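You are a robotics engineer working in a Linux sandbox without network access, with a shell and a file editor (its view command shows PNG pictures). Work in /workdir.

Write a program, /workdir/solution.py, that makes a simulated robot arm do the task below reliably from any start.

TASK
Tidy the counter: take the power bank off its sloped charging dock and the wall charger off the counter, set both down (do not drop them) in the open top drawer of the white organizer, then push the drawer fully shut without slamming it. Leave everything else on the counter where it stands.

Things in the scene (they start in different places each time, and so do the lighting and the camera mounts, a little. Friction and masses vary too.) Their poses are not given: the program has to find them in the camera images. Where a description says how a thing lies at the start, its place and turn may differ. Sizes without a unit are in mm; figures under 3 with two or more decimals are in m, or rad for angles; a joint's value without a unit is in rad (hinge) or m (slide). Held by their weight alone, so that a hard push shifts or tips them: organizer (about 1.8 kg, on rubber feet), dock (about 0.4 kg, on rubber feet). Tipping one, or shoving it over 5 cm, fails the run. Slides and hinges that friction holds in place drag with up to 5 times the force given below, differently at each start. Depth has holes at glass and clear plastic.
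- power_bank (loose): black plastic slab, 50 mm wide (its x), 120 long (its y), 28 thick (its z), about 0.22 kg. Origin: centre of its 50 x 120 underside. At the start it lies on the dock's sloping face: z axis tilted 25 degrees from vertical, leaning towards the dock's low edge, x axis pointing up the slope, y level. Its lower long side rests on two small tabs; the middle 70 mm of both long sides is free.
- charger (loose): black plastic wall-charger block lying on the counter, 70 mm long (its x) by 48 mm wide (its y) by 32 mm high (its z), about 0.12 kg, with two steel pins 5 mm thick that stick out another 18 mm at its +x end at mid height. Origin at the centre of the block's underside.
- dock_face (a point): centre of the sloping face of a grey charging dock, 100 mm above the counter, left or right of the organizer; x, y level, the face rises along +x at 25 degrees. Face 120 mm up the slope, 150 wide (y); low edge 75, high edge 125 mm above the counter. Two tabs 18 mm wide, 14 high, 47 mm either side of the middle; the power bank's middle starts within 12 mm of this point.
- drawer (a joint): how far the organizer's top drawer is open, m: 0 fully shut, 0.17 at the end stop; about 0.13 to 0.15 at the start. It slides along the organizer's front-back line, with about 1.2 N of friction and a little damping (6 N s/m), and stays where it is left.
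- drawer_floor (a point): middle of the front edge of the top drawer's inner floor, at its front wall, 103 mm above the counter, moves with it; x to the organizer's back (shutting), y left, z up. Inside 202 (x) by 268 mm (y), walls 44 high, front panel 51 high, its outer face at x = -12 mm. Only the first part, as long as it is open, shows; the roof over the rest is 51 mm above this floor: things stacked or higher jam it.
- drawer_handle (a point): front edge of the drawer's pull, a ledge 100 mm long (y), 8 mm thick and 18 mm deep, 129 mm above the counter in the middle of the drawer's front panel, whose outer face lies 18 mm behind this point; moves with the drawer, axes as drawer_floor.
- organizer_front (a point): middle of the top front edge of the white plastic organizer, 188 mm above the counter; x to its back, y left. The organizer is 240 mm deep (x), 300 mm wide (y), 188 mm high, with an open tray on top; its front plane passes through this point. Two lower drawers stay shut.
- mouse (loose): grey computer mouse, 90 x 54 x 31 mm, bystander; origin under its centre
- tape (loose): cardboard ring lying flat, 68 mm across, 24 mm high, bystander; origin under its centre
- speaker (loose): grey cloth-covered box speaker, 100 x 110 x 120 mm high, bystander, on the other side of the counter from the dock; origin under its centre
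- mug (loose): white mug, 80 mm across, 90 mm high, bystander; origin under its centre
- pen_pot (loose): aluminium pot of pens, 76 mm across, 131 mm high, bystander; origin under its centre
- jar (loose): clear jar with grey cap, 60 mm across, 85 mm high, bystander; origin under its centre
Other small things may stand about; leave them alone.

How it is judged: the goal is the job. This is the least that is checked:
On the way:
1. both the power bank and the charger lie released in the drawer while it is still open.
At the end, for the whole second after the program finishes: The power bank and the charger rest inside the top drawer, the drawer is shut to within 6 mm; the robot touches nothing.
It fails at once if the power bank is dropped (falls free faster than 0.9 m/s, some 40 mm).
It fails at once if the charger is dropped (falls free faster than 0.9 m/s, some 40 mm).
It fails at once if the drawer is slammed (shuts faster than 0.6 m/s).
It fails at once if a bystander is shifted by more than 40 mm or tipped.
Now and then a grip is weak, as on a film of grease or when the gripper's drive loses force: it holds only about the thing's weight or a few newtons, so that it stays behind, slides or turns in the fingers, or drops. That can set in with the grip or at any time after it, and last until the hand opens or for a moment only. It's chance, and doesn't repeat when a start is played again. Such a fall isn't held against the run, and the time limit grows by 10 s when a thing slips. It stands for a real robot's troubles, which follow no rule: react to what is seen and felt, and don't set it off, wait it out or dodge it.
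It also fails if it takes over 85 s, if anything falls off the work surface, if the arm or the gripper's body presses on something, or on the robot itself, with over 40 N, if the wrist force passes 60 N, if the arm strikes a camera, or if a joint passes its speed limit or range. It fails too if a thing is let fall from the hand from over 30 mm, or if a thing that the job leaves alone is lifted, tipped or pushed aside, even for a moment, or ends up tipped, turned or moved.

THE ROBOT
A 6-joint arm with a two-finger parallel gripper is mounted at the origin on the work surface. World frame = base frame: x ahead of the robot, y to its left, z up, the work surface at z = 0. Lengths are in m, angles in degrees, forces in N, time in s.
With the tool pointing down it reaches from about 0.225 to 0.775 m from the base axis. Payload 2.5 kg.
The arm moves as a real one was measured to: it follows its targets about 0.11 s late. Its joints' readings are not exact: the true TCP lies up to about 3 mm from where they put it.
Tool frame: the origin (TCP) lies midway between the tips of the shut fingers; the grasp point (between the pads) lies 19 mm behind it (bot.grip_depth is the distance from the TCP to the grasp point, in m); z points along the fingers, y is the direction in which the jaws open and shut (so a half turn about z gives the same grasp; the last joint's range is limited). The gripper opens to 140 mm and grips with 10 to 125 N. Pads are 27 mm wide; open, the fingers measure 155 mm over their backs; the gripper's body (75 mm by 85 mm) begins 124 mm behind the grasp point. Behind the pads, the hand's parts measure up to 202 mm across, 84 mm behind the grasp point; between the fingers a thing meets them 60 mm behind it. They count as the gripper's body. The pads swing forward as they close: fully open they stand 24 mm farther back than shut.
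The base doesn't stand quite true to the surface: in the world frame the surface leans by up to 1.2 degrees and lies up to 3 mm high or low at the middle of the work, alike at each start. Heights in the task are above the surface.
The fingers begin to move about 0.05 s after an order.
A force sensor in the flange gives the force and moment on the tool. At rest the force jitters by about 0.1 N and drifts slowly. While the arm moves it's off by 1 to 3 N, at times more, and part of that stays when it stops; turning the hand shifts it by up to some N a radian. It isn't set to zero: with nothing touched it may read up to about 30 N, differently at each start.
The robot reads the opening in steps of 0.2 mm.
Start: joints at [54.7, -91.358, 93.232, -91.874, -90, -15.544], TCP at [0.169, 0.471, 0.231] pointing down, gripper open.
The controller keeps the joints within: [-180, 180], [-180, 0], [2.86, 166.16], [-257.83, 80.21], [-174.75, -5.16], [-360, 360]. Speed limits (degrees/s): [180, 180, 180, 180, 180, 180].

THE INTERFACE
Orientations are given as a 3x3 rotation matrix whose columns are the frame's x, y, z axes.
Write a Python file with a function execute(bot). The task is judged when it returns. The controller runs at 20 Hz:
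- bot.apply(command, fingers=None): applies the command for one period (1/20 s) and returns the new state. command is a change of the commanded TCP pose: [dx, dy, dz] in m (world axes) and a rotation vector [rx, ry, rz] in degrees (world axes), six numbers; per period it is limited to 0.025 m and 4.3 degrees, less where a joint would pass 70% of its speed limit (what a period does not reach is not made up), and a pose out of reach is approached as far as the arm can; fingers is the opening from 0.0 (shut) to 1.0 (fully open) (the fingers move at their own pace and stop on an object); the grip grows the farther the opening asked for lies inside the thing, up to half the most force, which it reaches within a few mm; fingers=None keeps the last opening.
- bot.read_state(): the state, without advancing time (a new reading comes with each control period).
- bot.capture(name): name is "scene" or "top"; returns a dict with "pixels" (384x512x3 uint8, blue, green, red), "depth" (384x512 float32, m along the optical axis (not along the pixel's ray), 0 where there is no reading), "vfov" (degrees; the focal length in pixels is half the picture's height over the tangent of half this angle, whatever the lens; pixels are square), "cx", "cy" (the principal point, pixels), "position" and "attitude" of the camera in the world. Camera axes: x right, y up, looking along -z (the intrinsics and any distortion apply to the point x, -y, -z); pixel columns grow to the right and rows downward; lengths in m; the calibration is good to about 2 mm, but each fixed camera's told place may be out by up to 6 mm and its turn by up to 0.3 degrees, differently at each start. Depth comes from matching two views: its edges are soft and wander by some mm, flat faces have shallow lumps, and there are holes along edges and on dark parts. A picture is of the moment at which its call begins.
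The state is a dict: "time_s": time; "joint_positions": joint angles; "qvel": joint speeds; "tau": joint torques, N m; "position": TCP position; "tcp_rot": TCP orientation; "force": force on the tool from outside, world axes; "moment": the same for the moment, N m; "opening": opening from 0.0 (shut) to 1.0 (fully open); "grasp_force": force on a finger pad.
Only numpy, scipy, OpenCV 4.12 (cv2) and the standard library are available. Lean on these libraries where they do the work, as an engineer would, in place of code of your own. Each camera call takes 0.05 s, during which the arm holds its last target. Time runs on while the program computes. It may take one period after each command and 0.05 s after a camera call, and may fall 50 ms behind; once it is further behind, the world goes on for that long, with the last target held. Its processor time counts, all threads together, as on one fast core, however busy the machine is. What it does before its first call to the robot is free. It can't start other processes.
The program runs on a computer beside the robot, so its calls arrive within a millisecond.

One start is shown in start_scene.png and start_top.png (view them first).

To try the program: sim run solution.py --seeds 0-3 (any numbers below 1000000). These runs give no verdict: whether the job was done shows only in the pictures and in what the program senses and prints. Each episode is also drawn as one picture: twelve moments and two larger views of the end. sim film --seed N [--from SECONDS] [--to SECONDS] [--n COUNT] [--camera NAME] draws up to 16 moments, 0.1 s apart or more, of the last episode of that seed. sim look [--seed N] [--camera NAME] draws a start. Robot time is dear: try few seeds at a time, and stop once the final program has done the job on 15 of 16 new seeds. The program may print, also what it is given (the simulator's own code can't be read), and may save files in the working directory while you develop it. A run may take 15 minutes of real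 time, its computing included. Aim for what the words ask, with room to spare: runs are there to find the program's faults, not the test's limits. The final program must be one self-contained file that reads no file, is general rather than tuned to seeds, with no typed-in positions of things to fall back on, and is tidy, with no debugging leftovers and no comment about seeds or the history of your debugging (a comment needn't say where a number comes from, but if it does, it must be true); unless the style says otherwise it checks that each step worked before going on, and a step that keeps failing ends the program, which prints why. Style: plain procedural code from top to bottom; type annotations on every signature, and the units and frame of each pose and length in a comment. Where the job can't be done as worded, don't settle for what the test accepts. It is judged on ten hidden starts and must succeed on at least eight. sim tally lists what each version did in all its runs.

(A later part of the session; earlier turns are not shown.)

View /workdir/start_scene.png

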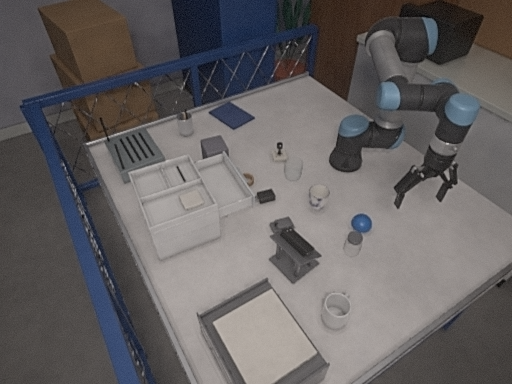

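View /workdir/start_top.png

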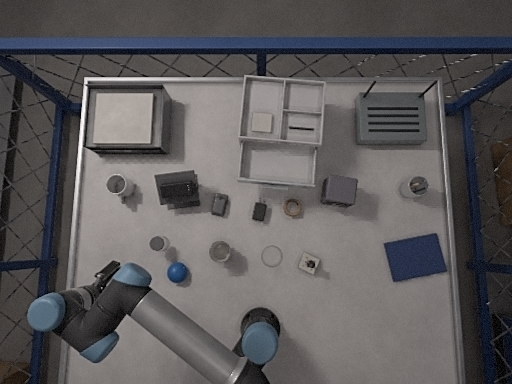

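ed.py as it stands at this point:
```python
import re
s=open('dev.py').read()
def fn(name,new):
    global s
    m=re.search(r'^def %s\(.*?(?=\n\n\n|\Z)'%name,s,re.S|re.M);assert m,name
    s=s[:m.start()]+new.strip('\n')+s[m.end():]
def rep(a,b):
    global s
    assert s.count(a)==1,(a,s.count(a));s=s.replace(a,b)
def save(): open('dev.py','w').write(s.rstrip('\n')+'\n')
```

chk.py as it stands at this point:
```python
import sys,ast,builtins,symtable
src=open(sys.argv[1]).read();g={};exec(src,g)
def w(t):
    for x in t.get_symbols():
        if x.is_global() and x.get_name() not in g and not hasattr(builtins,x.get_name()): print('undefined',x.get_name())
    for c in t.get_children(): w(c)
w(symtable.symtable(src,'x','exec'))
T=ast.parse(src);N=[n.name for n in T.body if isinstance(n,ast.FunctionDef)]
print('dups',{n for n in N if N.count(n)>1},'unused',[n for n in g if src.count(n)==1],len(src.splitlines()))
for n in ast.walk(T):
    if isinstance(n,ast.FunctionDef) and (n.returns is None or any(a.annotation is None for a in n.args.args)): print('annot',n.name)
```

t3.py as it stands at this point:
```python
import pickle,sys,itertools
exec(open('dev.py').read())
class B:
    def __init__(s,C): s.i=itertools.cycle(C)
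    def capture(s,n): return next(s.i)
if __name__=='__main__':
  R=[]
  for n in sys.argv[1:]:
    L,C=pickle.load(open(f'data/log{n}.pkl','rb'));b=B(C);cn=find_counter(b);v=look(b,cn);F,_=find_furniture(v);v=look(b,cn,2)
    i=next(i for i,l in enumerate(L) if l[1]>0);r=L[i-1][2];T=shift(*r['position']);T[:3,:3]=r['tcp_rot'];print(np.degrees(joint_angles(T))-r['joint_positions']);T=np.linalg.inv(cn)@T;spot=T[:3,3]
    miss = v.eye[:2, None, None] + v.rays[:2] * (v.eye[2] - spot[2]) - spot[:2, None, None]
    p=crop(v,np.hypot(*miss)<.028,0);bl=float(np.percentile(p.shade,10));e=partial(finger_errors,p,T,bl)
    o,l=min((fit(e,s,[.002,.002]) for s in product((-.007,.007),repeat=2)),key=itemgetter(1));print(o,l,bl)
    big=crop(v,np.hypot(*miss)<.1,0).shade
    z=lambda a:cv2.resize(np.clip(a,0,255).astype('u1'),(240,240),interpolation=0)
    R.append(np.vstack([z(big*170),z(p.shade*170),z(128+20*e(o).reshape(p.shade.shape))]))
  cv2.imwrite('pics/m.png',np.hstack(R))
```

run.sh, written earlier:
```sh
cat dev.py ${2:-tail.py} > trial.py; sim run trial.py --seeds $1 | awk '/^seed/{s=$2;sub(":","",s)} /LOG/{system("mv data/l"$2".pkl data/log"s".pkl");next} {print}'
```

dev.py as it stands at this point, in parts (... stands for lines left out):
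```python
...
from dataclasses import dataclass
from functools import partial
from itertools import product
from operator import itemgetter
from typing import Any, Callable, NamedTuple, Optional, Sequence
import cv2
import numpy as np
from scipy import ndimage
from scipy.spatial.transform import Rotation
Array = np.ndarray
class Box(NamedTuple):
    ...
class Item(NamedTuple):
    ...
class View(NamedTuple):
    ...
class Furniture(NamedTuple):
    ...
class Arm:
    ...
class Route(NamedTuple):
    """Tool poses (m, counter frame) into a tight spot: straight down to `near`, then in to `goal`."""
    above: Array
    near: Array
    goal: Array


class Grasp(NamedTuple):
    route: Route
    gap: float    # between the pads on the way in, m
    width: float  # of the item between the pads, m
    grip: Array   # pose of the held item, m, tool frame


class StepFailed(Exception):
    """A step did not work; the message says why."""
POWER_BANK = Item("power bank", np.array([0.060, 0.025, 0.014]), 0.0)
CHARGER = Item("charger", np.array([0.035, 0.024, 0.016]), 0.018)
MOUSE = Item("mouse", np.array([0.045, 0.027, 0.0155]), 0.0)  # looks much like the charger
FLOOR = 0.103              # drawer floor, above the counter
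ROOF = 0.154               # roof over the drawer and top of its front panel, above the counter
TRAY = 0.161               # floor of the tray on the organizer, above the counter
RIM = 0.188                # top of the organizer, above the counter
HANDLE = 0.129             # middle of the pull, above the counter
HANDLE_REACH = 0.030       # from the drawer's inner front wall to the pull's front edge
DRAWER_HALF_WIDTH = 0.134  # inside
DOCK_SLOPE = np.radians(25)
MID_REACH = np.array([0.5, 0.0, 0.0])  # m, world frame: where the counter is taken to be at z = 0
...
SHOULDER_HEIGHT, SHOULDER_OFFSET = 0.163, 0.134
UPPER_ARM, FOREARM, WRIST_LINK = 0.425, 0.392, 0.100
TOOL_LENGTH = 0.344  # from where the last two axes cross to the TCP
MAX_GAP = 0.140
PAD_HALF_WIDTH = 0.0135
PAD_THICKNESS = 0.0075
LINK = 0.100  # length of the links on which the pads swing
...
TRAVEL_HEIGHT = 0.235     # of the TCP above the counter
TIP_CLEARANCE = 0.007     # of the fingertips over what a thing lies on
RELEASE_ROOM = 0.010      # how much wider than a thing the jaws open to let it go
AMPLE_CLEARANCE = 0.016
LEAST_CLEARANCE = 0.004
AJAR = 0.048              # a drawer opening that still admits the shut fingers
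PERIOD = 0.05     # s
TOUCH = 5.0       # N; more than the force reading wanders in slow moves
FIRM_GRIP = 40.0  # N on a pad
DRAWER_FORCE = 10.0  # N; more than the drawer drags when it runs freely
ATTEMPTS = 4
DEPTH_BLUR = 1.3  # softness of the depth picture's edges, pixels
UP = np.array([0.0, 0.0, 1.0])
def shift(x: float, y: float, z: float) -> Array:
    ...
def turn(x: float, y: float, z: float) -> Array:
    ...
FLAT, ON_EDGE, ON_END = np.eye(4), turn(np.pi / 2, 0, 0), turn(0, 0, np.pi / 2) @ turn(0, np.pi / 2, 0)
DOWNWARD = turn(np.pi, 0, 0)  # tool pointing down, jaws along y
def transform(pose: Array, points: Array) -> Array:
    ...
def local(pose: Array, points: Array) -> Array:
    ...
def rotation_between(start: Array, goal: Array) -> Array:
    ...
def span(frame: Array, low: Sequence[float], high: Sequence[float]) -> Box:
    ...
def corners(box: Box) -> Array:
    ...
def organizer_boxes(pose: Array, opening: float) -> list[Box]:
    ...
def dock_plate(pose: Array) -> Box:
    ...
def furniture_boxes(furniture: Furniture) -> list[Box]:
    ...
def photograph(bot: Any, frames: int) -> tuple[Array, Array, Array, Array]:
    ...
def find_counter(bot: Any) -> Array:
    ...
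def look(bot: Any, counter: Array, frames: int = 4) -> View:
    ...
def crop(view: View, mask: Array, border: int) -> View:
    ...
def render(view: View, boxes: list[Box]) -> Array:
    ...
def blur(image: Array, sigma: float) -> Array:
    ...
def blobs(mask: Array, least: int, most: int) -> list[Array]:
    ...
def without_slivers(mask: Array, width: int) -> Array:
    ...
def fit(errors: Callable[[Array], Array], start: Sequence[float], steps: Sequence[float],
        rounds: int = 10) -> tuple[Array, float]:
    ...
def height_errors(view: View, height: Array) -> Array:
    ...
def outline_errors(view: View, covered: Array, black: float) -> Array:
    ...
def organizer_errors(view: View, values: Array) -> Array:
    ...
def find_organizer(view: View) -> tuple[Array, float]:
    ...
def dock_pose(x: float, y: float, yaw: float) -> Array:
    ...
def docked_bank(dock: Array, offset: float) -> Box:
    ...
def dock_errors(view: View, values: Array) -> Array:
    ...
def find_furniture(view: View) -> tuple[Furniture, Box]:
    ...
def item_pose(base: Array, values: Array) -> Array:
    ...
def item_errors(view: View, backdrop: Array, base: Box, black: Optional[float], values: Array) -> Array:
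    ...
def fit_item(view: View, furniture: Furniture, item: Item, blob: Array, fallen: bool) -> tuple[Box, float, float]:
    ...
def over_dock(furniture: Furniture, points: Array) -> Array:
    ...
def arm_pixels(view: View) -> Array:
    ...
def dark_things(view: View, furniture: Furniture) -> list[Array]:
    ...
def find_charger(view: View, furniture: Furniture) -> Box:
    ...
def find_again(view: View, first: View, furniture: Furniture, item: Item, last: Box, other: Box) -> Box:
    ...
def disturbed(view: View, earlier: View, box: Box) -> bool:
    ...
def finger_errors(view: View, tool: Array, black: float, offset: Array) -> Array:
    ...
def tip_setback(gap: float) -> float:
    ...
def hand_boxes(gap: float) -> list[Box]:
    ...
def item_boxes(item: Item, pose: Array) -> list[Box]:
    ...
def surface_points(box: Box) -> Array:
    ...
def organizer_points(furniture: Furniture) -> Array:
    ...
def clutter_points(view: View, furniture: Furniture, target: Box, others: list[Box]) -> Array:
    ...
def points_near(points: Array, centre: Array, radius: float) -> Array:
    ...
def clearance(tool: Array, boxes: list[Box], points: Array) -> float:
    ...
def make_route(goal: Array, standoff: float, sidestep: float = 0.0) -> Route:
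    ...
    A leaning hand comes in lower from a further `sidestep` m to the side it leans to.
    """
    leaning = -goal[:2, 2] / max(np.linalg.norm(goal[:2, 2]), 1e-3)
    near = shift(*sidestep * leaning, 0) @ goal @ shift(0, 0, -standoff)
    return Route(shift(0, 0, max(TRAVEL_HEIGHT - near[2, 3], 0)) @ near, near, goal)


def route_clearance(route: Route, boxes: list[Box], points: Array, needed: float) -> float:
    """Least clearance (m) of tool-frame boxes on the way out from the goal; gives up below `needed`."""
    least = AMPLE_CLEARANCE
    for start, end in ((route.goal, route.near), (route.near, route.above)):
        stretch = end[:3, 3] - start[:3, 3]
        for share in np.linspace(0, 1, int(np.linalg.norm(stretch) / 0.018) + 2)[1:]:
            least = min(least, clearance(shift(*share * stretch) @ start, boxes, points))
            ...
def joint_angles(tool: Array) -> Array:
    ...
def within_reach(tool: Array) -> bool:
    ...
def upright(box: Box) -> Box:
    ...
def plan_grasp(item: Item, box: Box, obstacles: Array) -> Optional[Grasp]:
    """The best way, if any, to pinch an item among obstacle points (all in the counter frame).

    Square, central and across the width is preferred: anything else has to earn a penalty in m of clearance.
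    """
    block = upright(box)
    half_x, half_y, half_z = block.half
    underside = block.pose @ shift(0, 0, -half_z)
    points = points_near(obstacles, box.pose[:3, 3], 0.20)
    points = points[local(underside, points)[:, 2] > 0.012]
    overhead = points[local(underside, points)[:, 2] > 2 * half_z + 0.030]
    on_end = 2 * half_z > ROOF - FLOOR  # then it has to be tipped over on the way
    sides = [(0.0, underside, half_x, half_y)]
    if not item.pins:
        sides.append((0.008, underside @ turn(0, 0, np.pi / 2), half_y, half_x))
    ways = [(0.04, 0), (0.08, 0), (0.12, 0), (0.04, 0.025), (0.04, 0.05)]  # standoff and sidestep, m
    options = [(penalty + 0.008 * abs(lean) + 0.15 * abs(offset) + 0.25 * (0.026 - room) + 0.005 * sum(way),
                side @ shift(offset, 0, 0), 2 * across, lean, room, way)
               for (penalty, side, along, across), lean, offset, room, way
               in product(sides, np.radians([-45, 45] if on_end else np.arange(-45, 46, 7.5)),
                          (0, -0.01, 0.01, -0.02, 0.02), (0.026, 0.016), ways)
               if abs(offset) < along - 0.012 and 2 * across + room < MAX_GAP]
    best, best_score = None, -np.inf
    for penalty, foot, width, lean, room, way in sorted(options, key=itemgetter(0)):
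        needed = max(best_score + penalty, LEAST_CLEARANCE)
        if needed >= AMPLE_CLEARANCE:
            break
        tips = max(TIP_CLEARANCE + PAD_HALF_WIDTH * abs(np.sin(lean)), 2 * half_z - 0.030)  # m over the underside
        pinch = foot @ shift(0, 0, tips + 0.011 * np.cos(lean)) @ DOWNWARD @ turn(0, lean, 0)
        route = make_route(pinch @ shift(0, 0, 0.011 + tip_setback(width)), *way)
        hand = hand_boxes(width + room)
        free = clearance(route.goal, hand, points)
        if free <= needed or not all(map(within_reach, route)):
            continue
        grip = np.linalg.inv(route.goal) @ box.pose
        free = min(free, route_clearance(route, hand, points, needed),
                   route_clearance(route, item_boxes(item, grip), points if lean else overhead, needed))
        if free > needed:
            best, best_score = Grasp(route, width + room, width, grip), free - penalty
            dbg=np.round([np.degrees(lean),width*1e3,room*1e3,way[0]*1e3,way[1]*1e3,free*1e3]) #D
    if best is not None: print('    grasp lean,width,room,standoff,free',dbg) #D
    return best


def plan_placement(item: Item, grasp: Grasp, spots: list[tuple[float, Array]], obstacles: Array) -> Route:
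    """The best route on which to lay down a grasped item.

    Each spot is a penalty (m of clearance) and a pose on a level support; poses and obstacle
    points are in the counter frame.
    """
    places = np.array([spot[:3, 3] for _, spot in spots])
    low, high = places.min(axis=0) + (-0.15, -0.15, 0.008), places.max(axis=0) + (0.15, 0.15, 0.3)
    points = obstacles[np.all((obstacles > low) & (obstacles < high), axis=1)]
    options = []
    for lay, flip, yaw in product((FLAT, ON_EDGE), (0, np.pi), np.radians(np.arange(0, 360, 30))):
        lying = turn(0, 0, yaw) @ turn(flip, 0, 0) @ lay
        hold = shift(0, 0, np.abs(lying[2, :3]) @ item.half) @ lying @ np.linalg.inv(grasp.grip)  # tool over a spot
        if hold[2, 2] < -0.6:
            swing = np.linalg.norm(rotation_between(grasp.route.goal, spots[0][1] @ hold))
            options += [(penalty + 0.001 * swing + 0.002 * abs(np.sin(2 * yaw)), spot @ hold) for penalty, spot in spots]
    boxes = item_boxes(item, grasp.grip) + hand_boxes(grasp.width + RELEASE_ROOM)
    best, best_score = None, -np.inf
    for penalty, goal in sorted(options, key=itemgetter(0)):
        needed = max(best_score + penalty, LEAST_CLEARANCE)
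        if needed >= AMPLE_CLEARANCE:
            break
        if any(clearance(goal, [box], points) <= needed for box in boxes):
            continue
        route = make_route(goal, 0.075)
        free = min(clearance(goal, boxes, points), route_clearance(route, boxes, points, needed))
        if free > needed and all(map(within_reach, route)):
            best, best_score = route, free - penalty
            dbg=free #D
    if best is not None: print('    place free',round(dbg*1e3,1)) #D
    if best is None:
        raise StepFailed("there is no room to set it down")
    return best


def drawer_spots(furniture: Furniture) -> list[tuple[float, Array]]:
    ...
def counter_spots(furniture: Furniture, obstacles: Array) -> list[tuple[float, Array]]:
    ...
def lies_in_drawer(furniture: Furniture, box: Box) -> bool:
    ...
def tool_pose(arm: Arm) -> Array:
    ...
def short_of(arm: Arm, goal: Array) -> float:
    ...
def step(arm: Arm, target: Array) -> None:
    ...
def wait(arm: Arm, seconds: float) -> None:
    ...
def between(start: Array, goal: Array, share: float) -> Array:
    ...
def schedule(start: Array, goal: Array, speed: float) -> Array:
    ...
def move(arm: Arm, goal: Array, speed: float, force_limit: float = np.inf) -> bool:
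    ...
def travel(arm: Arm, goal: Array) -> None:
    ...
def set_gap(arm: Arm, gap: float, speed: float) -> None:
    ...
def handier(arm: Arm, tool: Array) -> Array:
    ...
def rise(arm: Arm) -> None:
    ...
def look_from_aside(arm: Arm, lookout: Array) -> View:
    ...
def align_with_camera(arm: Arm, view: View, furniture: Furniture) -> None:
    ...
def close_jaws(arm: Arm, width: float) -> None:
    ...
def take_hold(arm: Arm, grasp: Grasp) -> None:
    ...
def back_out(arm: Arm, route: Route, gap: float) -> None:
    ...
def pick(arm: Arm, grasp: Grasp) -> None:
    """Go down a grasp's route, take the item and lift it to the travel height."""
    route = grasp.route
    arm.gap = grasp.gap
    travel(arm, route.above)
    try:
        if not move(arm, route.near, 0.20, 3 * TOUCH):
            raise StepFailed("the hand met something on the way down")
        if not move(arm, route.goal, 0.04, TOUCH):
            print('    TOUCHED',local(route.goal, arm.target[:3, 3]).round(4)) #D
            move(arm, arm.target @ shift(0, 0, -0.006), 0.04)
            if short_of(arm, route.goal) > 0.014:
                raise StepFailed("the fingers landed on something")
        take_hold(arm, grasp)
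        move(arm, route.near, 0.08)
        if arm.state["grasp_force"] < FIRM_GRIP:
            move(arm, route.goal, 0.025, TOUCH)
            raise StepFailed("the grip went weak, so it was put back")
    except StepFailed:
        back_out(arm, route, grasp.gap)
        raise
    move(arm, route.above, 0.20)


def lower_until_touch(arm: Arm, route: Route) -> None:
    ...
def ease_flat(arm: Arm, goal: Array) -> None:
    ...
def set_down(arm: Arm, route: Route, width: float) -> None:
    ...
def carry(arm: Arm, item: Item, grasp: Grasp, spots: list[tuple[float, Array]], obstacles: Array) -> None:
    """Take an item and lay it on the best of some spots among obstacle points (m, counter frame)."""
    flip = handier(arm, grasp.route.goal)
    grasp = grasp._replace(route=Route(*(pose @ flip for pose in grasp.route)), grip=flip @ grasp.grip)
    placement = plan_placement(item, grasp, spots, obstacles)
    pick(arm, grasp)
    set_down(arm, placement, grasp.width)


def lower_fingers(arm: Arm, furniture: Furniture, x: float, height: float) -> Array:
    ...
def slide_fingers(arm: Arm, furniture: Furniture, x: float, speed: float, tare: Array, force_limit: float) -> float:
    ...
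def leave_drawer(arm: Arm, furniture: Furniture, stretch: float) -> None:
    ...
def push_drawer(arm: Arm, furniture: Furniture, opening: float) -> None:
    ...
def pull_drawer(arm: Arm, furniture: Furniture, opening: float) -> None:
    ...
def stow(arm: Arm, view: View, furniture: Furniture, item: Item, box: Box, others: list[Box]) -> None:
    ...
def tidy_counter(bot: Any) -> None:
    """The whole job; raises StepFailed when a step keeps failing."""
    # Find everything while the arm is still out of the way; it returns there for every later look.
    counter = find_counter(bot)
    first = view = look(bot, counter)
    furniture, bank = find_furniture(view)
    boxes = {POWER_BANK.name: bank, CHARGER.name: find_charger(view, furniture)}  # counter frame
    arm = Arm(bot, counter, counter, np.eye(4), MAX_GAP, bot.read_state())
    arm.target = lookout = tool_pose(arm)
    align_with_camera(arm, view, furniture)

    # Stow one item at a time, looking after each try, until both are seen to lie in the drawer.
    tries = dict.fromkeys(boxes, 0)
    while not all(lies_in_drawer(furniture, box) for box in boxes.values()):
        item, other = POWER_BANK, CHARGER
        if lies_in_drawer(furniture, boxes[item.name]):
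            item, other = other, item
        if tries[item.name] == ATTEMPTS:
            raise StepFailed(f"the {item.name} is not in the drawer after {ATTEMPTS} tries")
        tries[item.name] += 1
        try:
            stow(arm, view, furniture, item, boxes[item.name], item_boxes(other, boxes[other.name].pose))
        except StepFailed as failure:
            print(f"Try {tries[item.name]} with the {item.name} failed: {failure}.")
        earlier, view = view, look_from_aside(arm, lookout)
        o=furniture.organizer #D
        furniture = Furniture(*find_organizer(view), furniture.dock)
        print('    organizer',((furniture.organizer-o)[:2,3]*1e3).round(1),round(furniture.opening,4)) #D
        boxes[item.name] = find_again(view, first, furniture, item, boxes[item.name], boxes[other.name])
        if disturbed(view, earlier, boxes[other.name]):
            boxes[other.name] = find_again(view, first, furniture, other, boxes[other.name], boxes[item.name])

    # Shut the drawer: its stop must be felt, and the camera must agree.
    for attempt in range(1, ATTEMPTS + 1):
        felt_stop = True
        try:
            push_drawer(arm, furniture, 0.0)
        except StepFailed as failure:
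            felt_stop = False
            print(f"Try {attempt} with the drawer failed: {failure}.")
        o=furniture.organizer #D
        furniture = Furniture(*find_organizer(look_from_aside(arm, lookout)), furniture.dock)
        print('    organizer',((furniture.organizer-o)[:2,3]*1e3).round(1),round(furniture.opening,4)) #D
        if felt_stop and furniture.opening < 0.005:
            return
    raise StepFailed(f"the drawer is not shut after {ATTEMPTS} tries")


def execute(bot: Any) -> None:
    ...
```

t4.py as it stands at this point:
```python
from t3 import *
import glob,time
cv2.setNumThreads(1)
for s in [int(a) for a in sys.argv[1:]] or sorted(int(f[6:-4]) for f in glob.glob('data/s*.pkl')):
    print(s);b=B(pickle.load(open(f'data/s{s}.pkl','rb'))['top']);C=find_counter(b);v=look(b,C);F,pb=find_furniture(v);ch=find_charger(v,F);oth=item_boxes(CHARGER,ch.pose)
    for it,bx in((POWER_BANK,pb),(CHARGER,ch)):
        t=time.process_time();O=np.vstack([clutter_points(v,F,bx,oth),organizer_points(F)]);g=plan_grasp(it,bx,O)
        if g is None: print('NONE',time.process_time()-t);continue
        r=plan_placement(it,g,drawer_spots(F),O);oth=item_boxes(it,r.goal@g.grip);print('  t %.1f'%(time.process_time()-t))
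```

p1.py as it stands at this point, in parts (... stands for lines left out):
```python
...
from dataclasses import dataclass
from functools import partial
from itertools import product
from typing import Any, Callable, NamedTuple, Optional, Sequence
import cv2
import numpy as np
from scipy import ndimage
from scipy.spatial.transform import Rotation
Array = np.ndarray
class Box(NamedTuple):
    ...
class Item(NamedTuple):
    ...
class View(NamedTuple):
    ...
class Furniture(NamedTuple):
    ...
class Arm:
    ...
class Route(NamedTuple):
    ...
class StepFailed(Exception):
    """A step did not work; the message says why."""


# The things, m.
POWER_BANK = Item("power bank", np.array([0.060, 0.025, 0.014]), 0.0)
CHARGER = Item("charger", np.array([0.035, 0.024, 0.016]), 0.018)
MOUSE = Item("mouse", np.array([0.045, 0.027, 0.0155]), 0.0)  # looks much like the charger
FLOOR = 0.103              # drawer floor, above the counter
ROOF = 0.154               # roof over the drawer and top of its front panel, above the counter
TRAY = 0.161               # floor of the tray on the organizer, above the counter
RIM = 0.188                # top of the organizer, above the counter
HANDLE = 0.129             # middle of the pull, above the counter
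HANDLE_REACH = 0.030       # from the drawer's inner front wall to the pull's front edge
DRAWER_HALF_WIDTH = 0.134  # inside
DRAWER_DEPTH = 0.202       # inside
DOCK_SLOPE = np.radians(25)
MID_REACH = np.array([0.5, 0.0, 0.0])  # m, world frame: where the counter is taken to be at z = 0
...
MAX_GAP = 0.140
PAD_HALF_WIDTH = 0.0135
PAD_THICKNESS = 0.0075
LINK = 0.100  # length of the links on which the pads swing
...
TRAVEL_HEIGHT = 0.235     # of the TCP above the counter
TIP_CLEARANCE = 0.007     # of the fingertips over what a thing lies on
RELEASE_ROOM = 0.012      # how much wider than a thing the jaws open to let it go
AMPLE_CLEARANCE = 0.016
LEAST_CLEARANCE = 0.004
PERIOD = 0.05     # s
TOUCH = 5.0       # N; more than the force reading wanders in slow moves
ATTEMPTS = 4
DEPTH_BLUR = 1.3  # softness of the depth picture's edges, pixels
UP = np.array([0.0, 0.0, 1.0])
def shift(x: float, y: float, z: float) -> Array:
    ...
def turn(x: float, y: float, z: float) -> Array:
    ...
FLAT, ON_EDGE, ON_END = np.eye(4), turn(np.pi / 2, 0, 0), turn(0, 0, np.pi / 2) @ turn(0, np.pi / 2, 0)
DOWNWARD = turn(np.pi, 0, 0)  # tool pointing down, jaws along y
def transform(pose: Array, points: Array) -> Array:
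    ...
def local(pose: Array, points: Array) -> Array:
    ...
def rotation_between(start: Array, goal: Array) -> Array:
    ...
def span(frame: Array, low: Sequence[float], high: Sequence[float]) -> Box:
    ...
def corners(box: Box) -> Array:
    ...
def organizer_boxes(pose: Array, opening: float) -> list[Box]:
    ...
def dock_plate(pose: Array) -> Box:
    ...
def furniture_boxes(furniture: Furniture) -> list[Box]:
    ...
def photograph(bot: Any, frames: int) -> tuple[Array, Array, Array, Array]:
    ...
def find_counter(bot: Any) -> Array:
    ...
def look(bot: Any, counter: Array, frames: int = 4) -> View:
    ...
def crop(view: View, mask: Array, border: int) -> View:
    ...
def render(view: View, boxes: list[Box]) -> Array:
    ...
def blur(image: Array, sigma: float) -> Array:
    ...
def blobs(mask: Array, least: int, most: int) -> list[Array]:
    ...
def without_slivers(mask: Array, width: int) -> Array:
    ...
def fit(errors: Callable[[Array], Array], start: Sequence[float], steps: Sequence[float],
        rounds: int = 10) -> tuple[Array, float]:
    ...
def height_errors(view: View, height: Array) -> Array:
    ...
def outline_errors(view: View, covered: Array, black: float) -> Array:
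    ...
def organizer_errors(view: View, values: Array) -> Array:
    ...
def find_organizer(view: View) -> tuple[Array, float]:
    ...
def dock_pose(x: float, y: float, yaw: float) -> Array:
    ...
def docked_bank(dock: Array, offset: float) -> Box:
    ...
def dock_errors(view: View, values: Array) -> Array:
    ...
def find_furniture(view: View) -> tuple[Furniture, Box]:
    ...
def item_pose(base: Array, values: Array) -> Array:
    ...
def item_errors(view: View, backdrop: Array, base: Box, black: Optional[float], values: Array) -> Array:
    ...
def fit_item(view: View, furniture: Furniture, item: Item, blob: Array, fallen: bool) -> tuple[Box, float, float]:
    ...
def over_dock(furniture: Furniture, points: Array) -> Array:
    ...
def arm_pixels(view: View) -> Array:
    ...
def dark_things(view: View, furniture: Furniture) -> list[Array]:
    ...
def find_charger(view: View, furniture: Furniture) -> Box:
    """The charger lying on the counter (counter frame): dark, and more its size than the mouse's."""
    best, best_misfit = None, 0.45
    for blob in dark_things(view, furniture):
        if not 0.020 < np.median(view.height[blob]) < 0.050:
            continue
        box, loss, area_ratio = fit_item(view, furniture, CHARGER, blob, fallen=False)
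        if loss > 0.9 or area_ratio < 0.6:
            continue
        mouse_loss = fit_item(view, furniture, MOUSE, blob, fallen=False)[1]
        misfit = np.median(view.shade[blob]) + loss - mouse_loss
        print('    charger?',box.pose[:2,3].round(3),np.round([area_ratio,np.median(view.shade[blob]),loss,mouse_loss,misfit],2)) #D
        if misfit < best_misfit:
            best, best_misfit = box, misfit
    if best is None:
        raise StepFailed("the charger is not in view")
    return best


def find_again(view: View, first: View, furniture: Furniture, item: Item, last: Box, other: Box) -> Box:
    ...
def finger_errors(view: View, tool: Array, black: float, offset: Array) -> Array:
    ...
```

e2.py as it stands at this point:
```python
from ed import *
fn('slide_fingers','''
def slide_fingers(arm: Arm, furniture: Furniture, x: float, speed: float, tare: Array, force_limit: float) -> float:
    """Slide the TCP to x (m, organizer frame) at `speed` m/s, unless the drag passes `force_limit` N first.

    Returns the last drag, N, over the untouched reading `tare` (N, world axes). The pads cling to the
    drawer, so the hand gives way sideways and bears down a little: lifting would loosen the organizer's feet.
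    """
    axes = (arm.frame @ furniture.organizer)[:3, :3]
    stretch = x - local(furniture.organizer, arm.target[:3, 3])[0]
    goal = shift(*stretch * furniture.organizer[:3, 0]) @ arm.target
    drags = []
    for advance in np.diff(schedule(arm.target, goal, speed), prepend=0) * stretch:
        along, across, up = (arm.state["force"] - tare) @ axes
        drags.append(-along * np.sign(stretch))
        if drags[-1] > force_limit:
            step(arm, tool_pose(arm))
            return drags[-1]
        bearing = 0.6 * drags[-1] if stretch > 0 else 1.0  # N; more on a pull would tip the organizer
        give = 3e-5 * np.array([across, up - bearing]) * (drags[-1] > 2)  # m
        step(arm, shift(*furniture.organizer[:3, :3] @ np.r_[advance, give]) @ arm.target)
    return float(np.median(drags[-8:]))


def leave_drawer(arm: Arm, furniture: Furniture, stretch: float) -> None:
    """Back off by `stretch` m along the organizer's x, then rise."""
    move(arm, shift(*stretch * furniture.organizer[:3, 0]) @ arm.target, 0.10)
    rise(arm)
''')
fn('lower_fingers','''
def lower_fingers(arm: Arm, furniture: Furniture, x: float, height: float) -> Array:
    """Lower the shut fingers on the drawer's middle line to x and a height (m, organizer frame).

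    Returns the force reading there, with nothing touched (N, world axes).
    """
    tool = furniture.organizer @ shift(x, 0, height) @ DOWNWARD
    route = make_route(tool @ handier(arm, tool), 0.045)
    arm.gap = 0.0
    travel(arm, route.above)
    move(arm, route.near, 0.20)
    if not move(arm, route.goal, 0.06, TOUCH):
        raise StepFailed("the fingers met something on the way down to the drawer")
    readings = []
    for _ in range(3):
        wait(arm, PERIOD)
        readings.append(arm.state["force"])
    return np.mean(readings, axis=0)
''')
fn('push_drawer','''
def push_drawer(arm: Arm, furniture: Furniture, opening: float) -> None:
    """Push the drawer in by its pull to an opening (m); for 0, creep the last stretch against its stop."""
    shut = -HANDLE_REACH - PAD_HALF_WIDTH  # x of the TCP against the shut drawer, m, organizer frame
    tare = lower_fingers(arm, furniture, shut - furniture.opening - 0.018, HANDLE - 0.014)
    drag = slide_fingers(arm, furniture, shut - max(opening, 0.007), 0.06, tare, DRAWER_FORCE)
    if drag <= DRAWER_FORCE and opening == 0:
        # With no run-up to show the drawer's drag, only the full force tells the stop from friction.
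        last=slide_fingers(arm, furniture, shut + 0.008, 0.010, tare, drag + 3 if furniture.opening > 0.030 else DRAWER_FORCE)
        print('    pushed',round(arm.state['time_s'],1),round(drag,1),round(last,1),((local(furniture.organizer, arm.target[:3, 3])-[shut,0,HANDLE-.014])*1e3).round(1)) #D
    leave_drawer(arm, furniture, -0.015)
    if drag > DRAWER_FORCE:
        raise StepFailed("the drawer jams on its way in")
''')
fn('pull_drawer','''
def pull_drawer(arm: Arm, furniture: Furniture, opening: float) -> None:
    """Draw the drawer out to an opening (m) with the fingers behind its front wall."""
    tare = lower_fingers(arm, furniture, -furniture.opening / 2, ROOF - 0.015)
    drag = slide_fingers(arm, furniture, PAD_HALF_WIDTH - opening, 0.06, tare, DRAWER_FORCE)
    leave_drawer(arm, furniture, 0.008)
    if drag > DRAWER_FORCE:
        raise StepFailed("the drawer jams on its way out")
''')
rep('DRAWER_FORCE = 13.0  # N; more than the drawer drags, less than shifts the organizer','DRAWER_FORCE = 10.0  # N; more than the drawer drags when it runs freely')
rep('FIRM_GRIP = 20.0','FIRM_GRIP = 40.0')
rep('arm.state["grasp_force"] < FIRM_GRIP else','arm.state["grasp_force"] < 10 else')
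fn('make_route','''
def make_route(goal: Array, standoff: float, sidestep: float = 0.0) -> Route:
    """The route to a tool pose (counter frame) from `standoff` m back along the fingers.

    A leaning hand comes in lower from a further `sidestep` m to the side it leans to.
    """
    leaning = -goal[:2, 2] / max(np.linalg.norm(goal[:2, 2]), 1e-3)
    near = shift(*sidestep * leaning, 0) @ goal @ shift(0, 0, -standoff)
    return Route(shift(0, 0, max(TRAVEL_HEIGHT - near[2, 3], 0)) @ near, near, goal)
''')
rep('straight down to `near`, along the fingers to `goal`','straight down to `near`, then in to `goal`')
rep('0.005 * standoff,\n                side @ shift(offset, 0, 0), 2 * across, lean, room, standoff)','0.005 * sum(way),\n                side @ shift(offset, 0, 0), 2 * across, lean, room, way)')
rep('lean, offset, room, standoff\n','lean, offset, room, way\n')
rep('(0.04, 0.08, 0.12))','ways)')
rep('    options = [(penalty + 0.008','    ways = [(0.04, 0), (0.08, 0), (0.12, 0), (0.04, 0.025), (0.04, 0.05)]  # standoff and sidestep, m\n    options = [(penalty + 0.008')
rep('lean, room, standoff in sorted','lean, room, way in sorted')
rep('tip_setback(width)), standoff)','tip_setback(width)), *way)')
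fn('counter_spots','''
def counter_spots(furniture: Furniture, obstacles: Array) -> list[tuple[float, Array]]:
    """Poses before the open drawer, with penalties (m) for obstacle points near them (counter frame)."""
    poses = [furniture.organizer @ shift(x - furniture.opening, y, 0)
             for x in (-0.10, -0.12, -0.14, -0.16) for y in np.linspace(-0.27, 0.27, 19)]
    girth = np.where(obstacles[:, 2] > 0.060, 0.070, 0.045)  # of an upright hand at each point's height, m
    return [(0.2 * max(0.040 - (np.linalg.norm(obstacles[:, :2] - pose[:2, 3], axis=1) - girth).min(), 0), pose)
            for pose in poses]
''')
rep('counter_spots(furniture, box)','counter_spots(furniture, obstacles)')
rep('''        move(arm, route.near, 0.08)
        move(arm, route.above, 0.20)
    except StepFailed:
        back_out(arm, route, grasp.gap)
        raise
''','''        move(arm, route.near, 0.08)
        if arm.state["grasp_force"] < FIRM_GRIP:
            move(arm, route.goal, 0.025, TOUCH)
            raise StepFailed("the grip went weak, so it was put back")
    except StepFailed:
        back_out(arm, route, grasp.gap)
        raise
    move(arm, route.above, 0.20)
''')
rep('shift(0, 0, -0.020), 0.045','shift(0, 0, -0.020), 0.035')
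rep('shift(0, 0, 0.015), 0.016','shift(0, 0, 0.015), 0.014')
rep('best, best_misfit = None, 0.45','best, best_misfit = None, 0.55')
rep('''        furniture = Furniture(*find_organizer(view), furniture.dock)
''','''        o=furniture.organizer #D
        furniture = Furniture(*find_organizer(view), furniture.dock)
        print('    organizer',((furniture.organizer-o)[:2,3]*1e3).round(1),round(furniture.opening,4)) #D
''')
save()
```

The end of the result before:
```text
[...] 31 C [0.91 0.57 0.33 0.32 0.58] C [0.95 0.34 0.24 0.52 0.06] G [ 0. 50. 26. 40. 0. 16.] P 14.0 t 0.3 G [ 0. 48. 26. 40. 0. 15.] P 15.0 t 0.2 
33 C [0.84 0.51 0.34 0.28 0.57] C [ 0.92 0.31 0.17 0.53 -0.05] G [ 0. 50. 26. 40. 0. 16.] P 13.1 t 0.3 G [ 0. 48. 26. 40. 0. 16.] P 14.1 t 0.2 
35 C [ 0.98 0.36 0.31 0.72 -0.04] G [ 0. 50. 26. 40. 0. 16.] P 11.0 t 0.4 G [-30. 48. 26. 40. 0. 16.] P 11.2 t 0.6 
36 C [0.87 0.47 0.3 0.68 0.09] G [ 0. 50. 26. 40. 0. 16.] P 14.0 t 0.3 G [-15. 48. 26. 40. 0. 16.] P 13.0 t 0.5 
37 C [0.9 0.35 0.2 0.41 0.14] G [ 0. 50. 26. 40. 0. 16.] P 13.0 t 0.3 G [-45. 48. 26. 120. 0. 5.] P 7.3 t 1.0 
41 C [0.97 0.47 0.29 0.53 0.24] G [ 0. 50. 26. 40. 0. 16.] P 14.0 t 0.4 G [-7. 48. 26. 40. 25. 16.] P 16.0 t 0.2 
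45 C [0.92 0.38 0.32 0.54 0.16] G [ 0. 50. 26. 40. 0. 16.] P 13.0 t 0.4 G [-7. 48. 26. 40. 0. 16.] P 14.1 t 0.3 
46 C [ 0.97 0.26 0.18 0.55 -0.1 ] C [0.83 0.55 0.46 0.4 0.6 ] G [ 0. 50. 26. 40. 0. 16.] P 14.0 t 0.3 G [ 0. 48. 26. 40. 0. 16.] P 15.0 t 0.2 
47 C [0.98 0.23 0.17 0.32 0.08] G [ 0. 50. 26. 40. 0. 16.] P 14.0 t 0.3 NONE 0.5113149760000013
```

```bash
cd /workdir; cat > e3.py <<'E'
from ed import *
rep('''    route: Route
    gap: float    # between''','''    way_in: Route
    way_out: Route
    gap: float    # between''')
rep('''        free = min(free, route_clearance(route, hand, points, needed),
                   route_clearance(route, item_boxes(item, grip), points if lean else overhead, needed))
        if free > needed:
            best, best_score = Grasp(route, width + room, width, grip), free - penalty
            dbg=''','''        free_in = min(free, route_clearance(route, hand, points, needed))
        for swerve in (0, -0.025, 0.025):  # m along the jaws, to draw the item out from under an edge
            cost = penalty + 0.08 * abs(swerve)
            needed = max(best_score + cost, LEAST_CLEARANCE)
            out = Route(route.above @ shift(0, swerve, 0), route.near @ shift(0, swerve, 0), route.goal)
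            if free_in <= needed or not all(map(within_reach, out)):
                continue
            free = min(free_in, route_clearance(out, hand, points, needed),
                       route_clearance(out, item_boxes(item, grip), points if lean or swerve else overhead, needed))
            if free > needed:
                best, best_score = Grasp(route, out, width + room, width, grip), free - cost
                dbg=''')
rep('way[1]*1e3,','way[1]*1e3,swerve*1e3,')
rep('rotation_between(grasp.route.goal','rotation_between(grasp.way_in.goal')
rep('''    flip = handier(arm, grasp.route.goal)
    grasp = grasp._replace(route=Route(*(pose @ flip for pose in grasp.route)), grip=flip @ grasp.grip)''','''    flip = handier(arm, grasp.way_in.goal)
    way_in, way_out = (Route(*(pose @ flip for pose in route)) for route in (grasp.way_in, grasp.way_out))
    grasp = grasp._replace(way_in=way_in, way_out=way_out, grip=flip @ grasp.grip)''')
rep('    route = grasp.route\n','    route = grasp.way_in\n')
rep('        take_hold(arm, grasp)\n','        take_hold(arm, grasp)\n        route = grasp.way_out\n')
rep('"""Go down a grasp\'s route, take','"""Reach in, take')
save()
E
python3 e3.py; python3 chk.py dev.py; export OMP_NUM_THREADS=1 OPENBLAS_NUM_THREADS=1;  python3 t4.py 2 17 21 24 29 37 47| sed 's/grasp lean,width,room,standoff,free/G/; s/place free/P/; s/charger? \[[^]]*\]/C/' | awk '/^[0-9]/{printf "\n"} {printf "%s ",$0}' | tr -s ' '
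cat > t5.py <<'E'
from t3 import *
import glob
for s in sorted(int(f[6:-4]) for f in glob.glob('data/s*.pkl')):
    b=B(pickle.load(open(f'data/s{s}.pkl','rb'))['top']);C=find_counter(b);v=look(b,C);F,pb=find_furniture(v);R=[]
    for blob in dark_things(v,F):
        if not .02<np.median(v.height[blob])<.05: continue
        bx,l,a=fit_item(v,F,CHARGER,blob,False)
        if l>.9 or a<.6: continue
        inner=ndimage.binary_erosion((render(v,[bx])>render(v,furniture_boxes(F))),iterations=2)
        m=[l-fit_item(v,F,Item('m',np.array([.045,.027,h]),0),blob,False)[1] for h in(.0155,.012)]
        R.append(np.round([np.median(v.shade[blob]),l,*m,np.nanmedian(v.height[inner])*1e3,100*v.shade[inner].std(),100*np.median(abs(v.shade[inner]-np.median(v.shade[inner])))],2))
    print(s,*sorted(R,key=lambda r:r[0]+r[2]))
E
echo; python3 -c "import numpy as np;np.set_printoptions(suppress=True);exec(open('t5.py').read())"
```

```text
dups set() unused ['execute'] 1118

2 C [0.99 0.21 0.21 0.32 0.11] G [ 0. 50. 26. 40. 0. 0. 16.] P 14.0 t 0.3 G [-30. 48. 26. 40. 50. 0. 15.] P 12.5 t 0.9 
17 C [0.87 0.46 0.3 0.69 0.07] G [ 0. 50. 26. 40. 0. 0. 16.] P 12.7 t 0.3 G [-30. 48. 26. 40. 25. 25. 16.] P 11.3 t 0.8 
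21 C [0.85 0.5 0.33 0.51 0.32] C [0.88 0.6 0.53 0.46 0.66] G [ 0. 50. 26. 40. 0. 0. 16.] P 14.0 t 0.3 NONE 0.4583999900000002 
24 C [0.94 0.5 0.36 0.47 0.39] G [ 0. 50. 26. 40. 0. 0. 16.] P 13.6 t 0.3 G [-45. 48. 16. 40. 0. 0. 10.] P 9.6 t 0.9 
29 C [ 0.9 0.36 0.28 0.7 -0.06] C [0.66 0.52 0.78 0.69 0.62] G [ 0. 50. 26. 40. 0. 0. 16.] P 10.3 t 0.4 G [-7. 48. 16. 40. 25. 0. 10.] P 11.1 t 1.4 
37 C [0.9 0.35 0.2 0.41 0.14] G [ 0. 50. 26. 40. 0. 0. 16.] P 13.0 t 0.3 G [-45. 48. 26. 120. 0. 0. 5.] P 7.3 t 1.2 
47 C [0.98 0.23 0.17 0.32 0.08] G [ 0. 50. 26. 40. 0. 0. 16.] P 14.0 t 0.3 NONE 0.5901110440000004 
0 [ 0.4   0.22 -0.32 -0.26 29.77  2.77  1.28] [ 0.55  0.46  0.08  0.16 29.24  5.45  1.09]
1 [ 0.31  0.27 -0.48 -0.39 29.07  2.82  1.48] [ 0.57  0.46 -0.11  0.04 28.43  8.89  0.98]
2 [ 0.21  0.21 -0.11 -0.14 32.79  3.33  2.1 ]
3 [ 0.37  0.25 -0.32 -0.22 28.84  2.26  1.48]
4 [ 0.37  0.21 -0.34 -0.26 29.96  2.07  1.13] [ 0.41  0.39 -0.02  0.12 26.87  5.45  2.26]
5 [ 0.37  0.26 -0.32 -0.24 27.85  2.22  1.39] [ 0.57  0.39  0.02  0.08 29.72  5.49  1.39]
6 [ 0.39  0.23 -0.32 -0.25 30.52  2.34  1.41] [ 0.57  0.41  0.08  0.14 28.98  5.    1.41]
7 [ 0.26  0.17 -0.32 -0.27 31.84  2.69  1.42]
9 [ 0.35  0.31 -0.37 -0.23 27.28  3.85  1.66]
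17 [ 0.46  0.3  -0.39 -0.29 29.14  1.93  1.33]
18 [ 0.29  0.24 -0.26 -0.24 31.14  2.11  1.15] [ 0.42  0.46 -0.01  0.09 27.8   5.76  1.65]
20 [ 0.34  0.27 -0.34 -0.27 29.66  2.59  1.28]
21 [ 0.5   0.33 -0.18 -0.16 28.92  4.46  1.68] [ 0.6   0.53  0.06  0.12 29.41  5.32  1.12]
23 [ 0.51  0.34 -0.04 -0.09 31.43  6.75  1.68] [ 0.51  0.84  0.18  0.22 29.21 14.12 11.12]
24 [ 0.5   0.36 -0.11 -0.15 29.07  2.82  1.34]
26 [ 0.4   0.27 -0.21 -0.19 29.45  3.21  1.34] [ 0.52  0.37  0.01  0.1  27.33  4.39  1.17]
29 [ 0.36  0.28 -0.43 -0.32 31.01  3.81  2.36] [ 0.52  0.78  0.1   0.16 31.4  13.35  3.15]
31 [ 0.34  0.24 -0.28 -0.25 32.45  2.34  1.41] [ 0.57  0.33  0.01  0.06 30.58  5.38  1.05]
33 [ 0.31  0.17 -0.36 -0.3  29.72  2.15  1.57] [ 0.51  0.34  0.06  0.09 31.27  6.85  2.1 ]
35 [ 0.36  0.31 -0.4  -0.3  30.35  1.4   0.84]
36 [ 0.47  0.3  -0.38 -0.27 29.66  2.75  1.38]
37 [ 0.35  0.2  -0.21 -0.22 30.73  3.34  1.59]
41 [ 0.47  0.29 -0.24 -0.21 31.41  2.89  1.7 ]
45 [ 0.38  0.32 -0.22 -0.18 29.64  2.17  1.11]
46 [ 0.26  0.18 -0.36 -0.27 29.55  2.73  1.78] [ 0.55  0.46  0.06  0.14 28.71  4.23  1.69]
47 [ 0.23  0.17 -0.15 -0.16 30.78  3.66  2.17]
```

```bash
cd /workdir; cat > e4.py <<'E'
from ed import *
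rep('np.array([0.045, 0.027, 0.0155]), 0.0)  # looks much like the charger','np.array([0.045, 0.027, 0.012]), 0.0)  # hump flattened; looks much like the charger')
rep('best, best_misfit = None, 0.55','best, best_misfit = None, 0.17')
rep('misfit = np.median(view.shade[blob]) + loss - mouse_loss','misfit = 0.3 * np.median(view.shade[blob]) + loss - mouse_loss')
rep('(0, -0.025, 0.025)','(0, -0.025, 0.025, -0.05, 0.05)')
save()
E
python3 e4.py; export OMP_NUM_THREADS=1 OPENBLAS_NUM_THREADS=1; cat > t6.py <<'E'
from t3 import *
for s in(37,47):
    b=B(pickle.load(open(f'data/s{s}.pkl','rb'))['top']);C=find_counter(b);v=look(b,C);F,pb=find_furniture(v);ch=find_charger(v,F)
    cl=clutter_points(v,F,ch,[]);op=organizer_points(F);print(plan_grasp(CHARGER,ch,np.vstack([cl,op])) is None, (np.linalg.inv(F.organizer)@ch.pose).round(3)[:2],F.opening)
    u=upright(ch).pose@shift(0,0,-.016)
    for lean in(-45,-37.5):
      for off in(.02,):
        for way in[(.04,0),(.12,0),(.04,.05)]:
            a=np.radians(lean);r=make_route(u@shift(off,0,.024)@DOWNWARD@turn(0,a,0)@shift(0,0,.013),*way);g=np.linalg.inv(r.goal)@ch.pose
            print(lean,way,list(map(within_reach,r)),[round(1e3*x) for P in(cl,op) for x in(clearance(r.goal,hand_boxes(.074),P),route_clearance(r,hand_boxes(.074),P,-1),route_clearance(r,item_boxes(CHARGER,g),P,-1))])
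E
python3 t6.py
```

```text
    charger? [0.529 0.064] [ 0.9   0.35  0.2   0.42 -0.11]
    grasp lean,width,room,standoff,free [-45.  48.  26. 120.   0.   0.   5.]
False [[-0.948  0.317  0.    -0.123]
 [-0.317 -0.948  0.     0.152]] 0.1323642903520299
-45 (0.04, 0) [True, False, True] [39, 16, 16, 18, 0, 0]
-45 (0.12, 0) [True, True, True] [39, 16, 16, 18, 16, 5]
-45 (0.04, 0.05) [True, False, True] [39, 16, 16, 18, 16, 0]
-37.5 (0.04, 0) [True, True, True] [42, 16, 16, 8, 0, 0]
-37.5 (0.12, 0) [True, True, True] [42, 16, 16, 8, 10, 0]
-37.5 (0.04, 0.05) [True, True, True] [42, 16, 16, 8, 16, 0]
    charger? [ 0.513 -0.128] [ 0.98  0.23  0.17  0.32 -0.09]
    grasp lean,width,room,standoff,free [-38.  48.  16.  80.   0. -50.   5.]
False [[-0.921 -0.389  0.    -0.139]
 [ 0.389 -0.921  0.    -0.151]] 0.14715432091458955
-45 (0.04, 0) [True, False, True] [40, 16, 16, 14, 0, 0]
-45 (0.12, 0) [True, False, True] [40, 16, 16, 14, 15, 4]
-45 (0.04, 0.05) [True, False, True] [40, 9, 5, 14, 16, 0]
-37.5 (0.04, 0) [True, True, True] [45, 16, 16, 4, 0, 0]
-37.5 (0.12, 0) [True, True, True] [45, 16, 16, 4, 5, 0]
-37.5 (0.04, 0.05) [True, False, True] [45, 13, 9, 4, 12, 0]
```

```bash
cd /workdir; cat > e5.py <<'E'
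from ed import *
rep('''        move(arm, route.near, 0.08)
        if arm.state["grasp_force"] < FIRM_GRIP:
            move(arm, route.goal, 0.025, TOUCH)
            raise StepFailed("the grip went weak, so it was put back")
    except StepFailed:
        back_out(arm, route, grasp.gap)
        raise
    move(arm, route.above, 0.20)
''','''        lifted = move(arm, route.near, 0.08, 3 * TOUCH) and arm.state["grasp_force"] > FIRM_GRIP
        if not (lifted and move(arm, route.above, 0.20, 3 * TOUCH)):
            if arm.target[2, 3] > route.near[2, 3]:
                move(arm, route.near, 0.10)
            move(arm, route.goal, 0.025, TOUCH)
            raise StepFailed("it snagged or the grip went weak, so it was put back")
    except StepFailed:
        back_out(arm, route, grasp.gap)
        raise
''')
rep('''    # Shut the drawer: its stop must be felt, and the camera must agree.''','''    # Shut the drawer: the push must go all the way, and the camera must agree.''')
import ed; ed.s=ed.s.replace('felt_stop','pushed_home').replace('furniture.opening < 0.005','furniture.opening < 0.004')
save()
E
python3 e5.py; python3 chk.py dev.py; bash run.sh 47,100-106 | grep -v 'charger?\|drawn\|printed'
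```

```text
dups set() unused ['execute'] 1119
seed 47: ran (49.08 s, 1.28 s of it while the program computed)
  peaks (forces smoothed over 0.04 s; joint_speed as a share of its limit): {'wrist_N': 11.68, 'joint_speed': 0.62}
        align [5.8 4.8] 0.58
        grasp lean,width,room,standoff,free [ 0. 50. 26. 40.  0.  0. 16.]
        place free 14.0
        closed 7.4 47.8 61.5 [ 1.4 -1.1  2.7]
        touchdown 14.5 0.1 63
        organizer [0.6 0.3] 0.1478
        again? power bank [-0.08  -0.065  0.117] [0. 0. 1.] [0.93 0.3  0.41]
        grasp lean,width,room,standoff,free [-38.  48.  16.  80.   0. -50.   5.]
        place free 14.2
        closed 25.4 45.3 62.6 [0.9 0.7 2.7]
        touchdown 33.4 0.3 63
        organizer [-0.7 -0.3] 0.1474
        again? charger [-0.042  0.062  0.119] [0. 0. 1.] [0.98 0.38 0.41]
        pushed 44.4 6.6 11.5 [-0.4  0.5 -0.2]
        organizer [-0.2 -0. ] 0.0016
    Done: both things are in the drawer and it is shut.
seed 100: ran (46.33 s, 0.83 s of it while the program computed)
  peaks (forces smoothed over 0.04 s; joint_speed as a share of its limit): {'wrist_N': 10.2, 'joint_speed': 0.6}
        align [-2.5 -9.4] 0.11
        grasp lean,width,room,standoff,free [ 0. 50. 26. 40.  0.  0. 16.]
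        place free 14.0
        closed 7.3 47.6 61.4 [ 1.5 -2.1  0.3]
        touchdown 14.4 4.9 71
        organizer [0.8 0.4] 0.1449
        again? power bank [-0.077  0.057  0.117] [0. 0. 1.] [0.94 0.28 0.38]
        grasp lean,width,room,standoff,free [ 0. 48. 26. 40.  0.  0. 16.]
        place free 16.0
        closed 23.1 46.0 61.3 [0.7 0.2 2.1]
        touchdown 30.4 0.8 63
        organizer [-0.6 -0.2] 0.1444
        again? charger [-0.074 -0.069  0.119] [0. 0. 1.] [0.96 0.22 0.28]
        pushed 41.8 2.8 6.6 [ 1.7 -0.4 -0.5]
        organizer [-0.8  0.4] -0.0026
    Done: both things are in the drawer and it is shut.
seed 101: ran (47.42 s, 1.02 s of it while the program computed)
  peaks (forces smoothed over 0.04 s; joint_speed as a share of its limit): {'wrist_N': 11.13, 'joint_speed': 0.61}
        align [-0.3 -2.1] 0.23
        grasp lean,width,room,standoff,free [ 0. 50. 26. 40.  0.  0. 16.]
        place free 10.1
        closed 7.4 47.6 61.7 [-1.2 -0.7  1.5]
        touchdown 14.3 0.4 63
        organizer [-0.2 -0.4] 0.1281
        again? power bank [-0.071 -0.064  0.117] [0. 0. 1.] [0.93 0.3  0.4 ]
        grasp lean,width,room,standoff,free [ 0. 48. 26. 40.  0.  0. 16.]
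        place free 11.0
        closed 24.3 45.8 61.6 [0.5 0.1 2.7]
        touchdown 31.4 0.9 63
        organizer [-0.4 -0.5] 0.1277
        again? charger [-0.064  0.063  0.119] [0. 0. 1.] [0.96 0.21 0.28]
        pushed 42.7 2.4 9.4 [ 4.4  1.1 -0.1]
        organizer [-2.3  0.3] -0.0099
    Done: both things are in the drawer and it is shut.
seed 102: ran (47.48 s, 0.93 s of it while the program computed)
  peaks (forces smoothed over 0.04 s; joint_speed as a share of its limit): {'wrist_N': 11.58, 'joint_speed': 0.61}
        align [5.6 2.8] 0.25
        grasp lean,width,room,standoff,free [ 0. 50. 26. 40.  0.  0. 16.]
        place free 14.0
        closed 7.4 47.8 61.8 [-0.2 -0.3  1.5]
        touchdown 14.9 -1.3 63
        organizer [ 0.  -0.2] 0.1385
        again? power bank [-0.081  0.06   0.117] [0. 0. 1.] [0.98 0.25 0.28]
        grasp lean,width,room,standoff,free [-7. 48. 26. 40.  0.  0. 16.]
        place free 14.7
        closed 24.7 46.3 60.3 [ 0.5 -1.   2.9]
        touchdown 31.8 0.4 62
        organizer [ 0.2 -0. ] 0.1389
        again? charger [-0.067 -0.067  0.119] [0. 0. 1.] [0.93 0.36 0.46]
        pushed 42.8 3.8 8.1 [ 1.6 -0.6  0.1]
        organizer [-0.9 -0.3] -0.0019
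    Done: both things are in the drawer and it is shut.
seed 103: ran (46.75 s, 1.0 s of it while the program computed)
  peaks (forces smoothed over 0.04 s; joint_speed as a share of its limit): {'wrist_N': 16.12, 'joint_speed': 0.6}
        align [0.2 7.8] 0.53
        grasp lean,width,room,standoff,free [ 0. 50. 26. 40.  0.  0. 16.]
        place free 14.0
        closed 7.2 47.8 61.4 [ 2.3 -0.5 -0.3]
        touchdown 14.1 0.1 62
        organizer [-0.1 -0.2] 0.1404
        again? power bank [-0.077 -0.062  0.117] [0. 0. 1.] [0.95 0.19 0.27]
        grasp lean,width,room,standoff,free [-30.  48.  26.  40.   0.   0.  15.]
        place free 14.9
        closed 23.9 45.8 61.6 [1.  0.4 2.2]
        touchdown 31.1 -0.4 63
        organizer [-0.1 -0. ] 0.1402
        again? charger [-0.049  0.061  0.119] [0. 0. 1.] [0.88 0.3  0.49]
        pushed 42.2 3.2 6.9 [ 2.4  1.1 -0.2]
        organizer [-0.9 -0.2] -0.0019
    Done: both things are in the drawer and it is shut.
seed 104: ran (46.95 s, 0.95 s of it while the program computed)
  peaks (forces smoothed over 0.04 s; joint_speed as a share of its limit): {'wrist_N': 11.2, 'joint_speed': 0.59}
        align [-5.6  0.4] 0.38
        grasp lean,width,room,standoff,free [ 0. 50. 26. 40.  0.  0. 16.]
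        place free 13.0
        closed 7.6 47.6 61.5 [-1.3  0.6  2.8]
        touchdown 14.8 1.3 63
        organizer [ 0.7 -0.2] 0.1324
        again? power bank [-0.079 -0.059  0.117] [0. 0. 1.] [0.94 0.25 0.34]
        grasp lean,width,room,standoff,free [ 0. 48. 26. 40.  0.  0. 16.]
        place free 11.4
        closed 24.4 45.8 61.6 [ 0.8 -0.4  2.2]
        touchdown 31.5 1.6 63
        organizer [-0.5 -0. ] 0.1311
        again? charger [-0.063  0.062  0.119] [0. 0. 1.] [0.96 0.23 0.28]
        pushed 42.4 1.8 6.8 [ 3.8 -0.3  0.1]
        organizer [-2.2 -0.2] -0.0034
    Done: both things are in the drawer and it is shut.
seed 105: ran (46.63 s, 1.07 s of it while the program computed)
  peaks (forces smoothed over 0.04 s; joint_speed as a share of its limit): {'wrist_N': 13.95, 'joint_speed': 0.61}
        align [6.1 7.4] 0.71
        grasp lean,width,room,standoff,free [ 0. 50. 26. 40.  0.  0. 16.]
        place free 13.0
        closed 7.7 47.6 61.6 [-0.8  0.6  2.3]
        touchdown 14.6 -0.1 64
        organizer [-0.4 -0.2] 0.1323
        again? power bank [-0.075  0.06   0.117] [0. 0. 1.] [0.97 0.42 0.47]
        grasp lean,width,room,standoff,free [-7. 48. 26. 40. 25.  0. 16.]
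        place free 11.7
        closed 24.4 45.8 61.2 [ 1.1 -0.2  2.3]
        touchdown 31.7 1.4 62
        organizer [-0.   0.3] 0.1326
        again? charger [-0.063 -0.079  0.119] [0. 0. 1.] [0.97 0.23 0.27]
        pushed 42.2 4.7 12.4 [ 0.2  1.3 -0.4]
        organizer [-0.9 -0.4] -0.0035
    Done: both things are in the drawer and it is shut.
seed 106: ran (48.46 s, 0.96 s of it while the program computed)
  peaks (forces smoothed over 0.04 s; joint_speed as a share of its limit): {'wrist_N': 15.1, 'joint_speed': 0.61}
        align [-0.5 -6.2] 0.17
        grasp lean,width,room,standoff,free [ 0. 50. 26. 40.  0.  0. 16.]
        place free 14.0
        closed 7.4 47.6 61.8 [-0.3 -1.2  1.2]
        touchdown 14.6 1.4 63
        organizer [0.3 0.1] 0.1388
        again? power bank [-0.079  0.055  0.117] [0. 0. 1.] [0.86 0.28 0.51]
        grasp lean,width,room,standoff,free [-7. 48. 26. 40. 25.  0. 16.]
        place free 14.7
        closed 24.5 46.0 60.9 [-0.1 -0.5  2.5]
        touchdown 31.7 1.1 62
        organizer [ 1.2 -0.3] 0.1397
        again? charger [-0.067 -0.057  0.119] [0. 0. 1.] [0.85 0.28 0.53]
        pushed 43.6 4.2 11.0 [4.5 1.  0.2]
        organizer [-3.  -0.1] -0.0086
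    Done: both things are in the drawer and it is shut.
8 run
```

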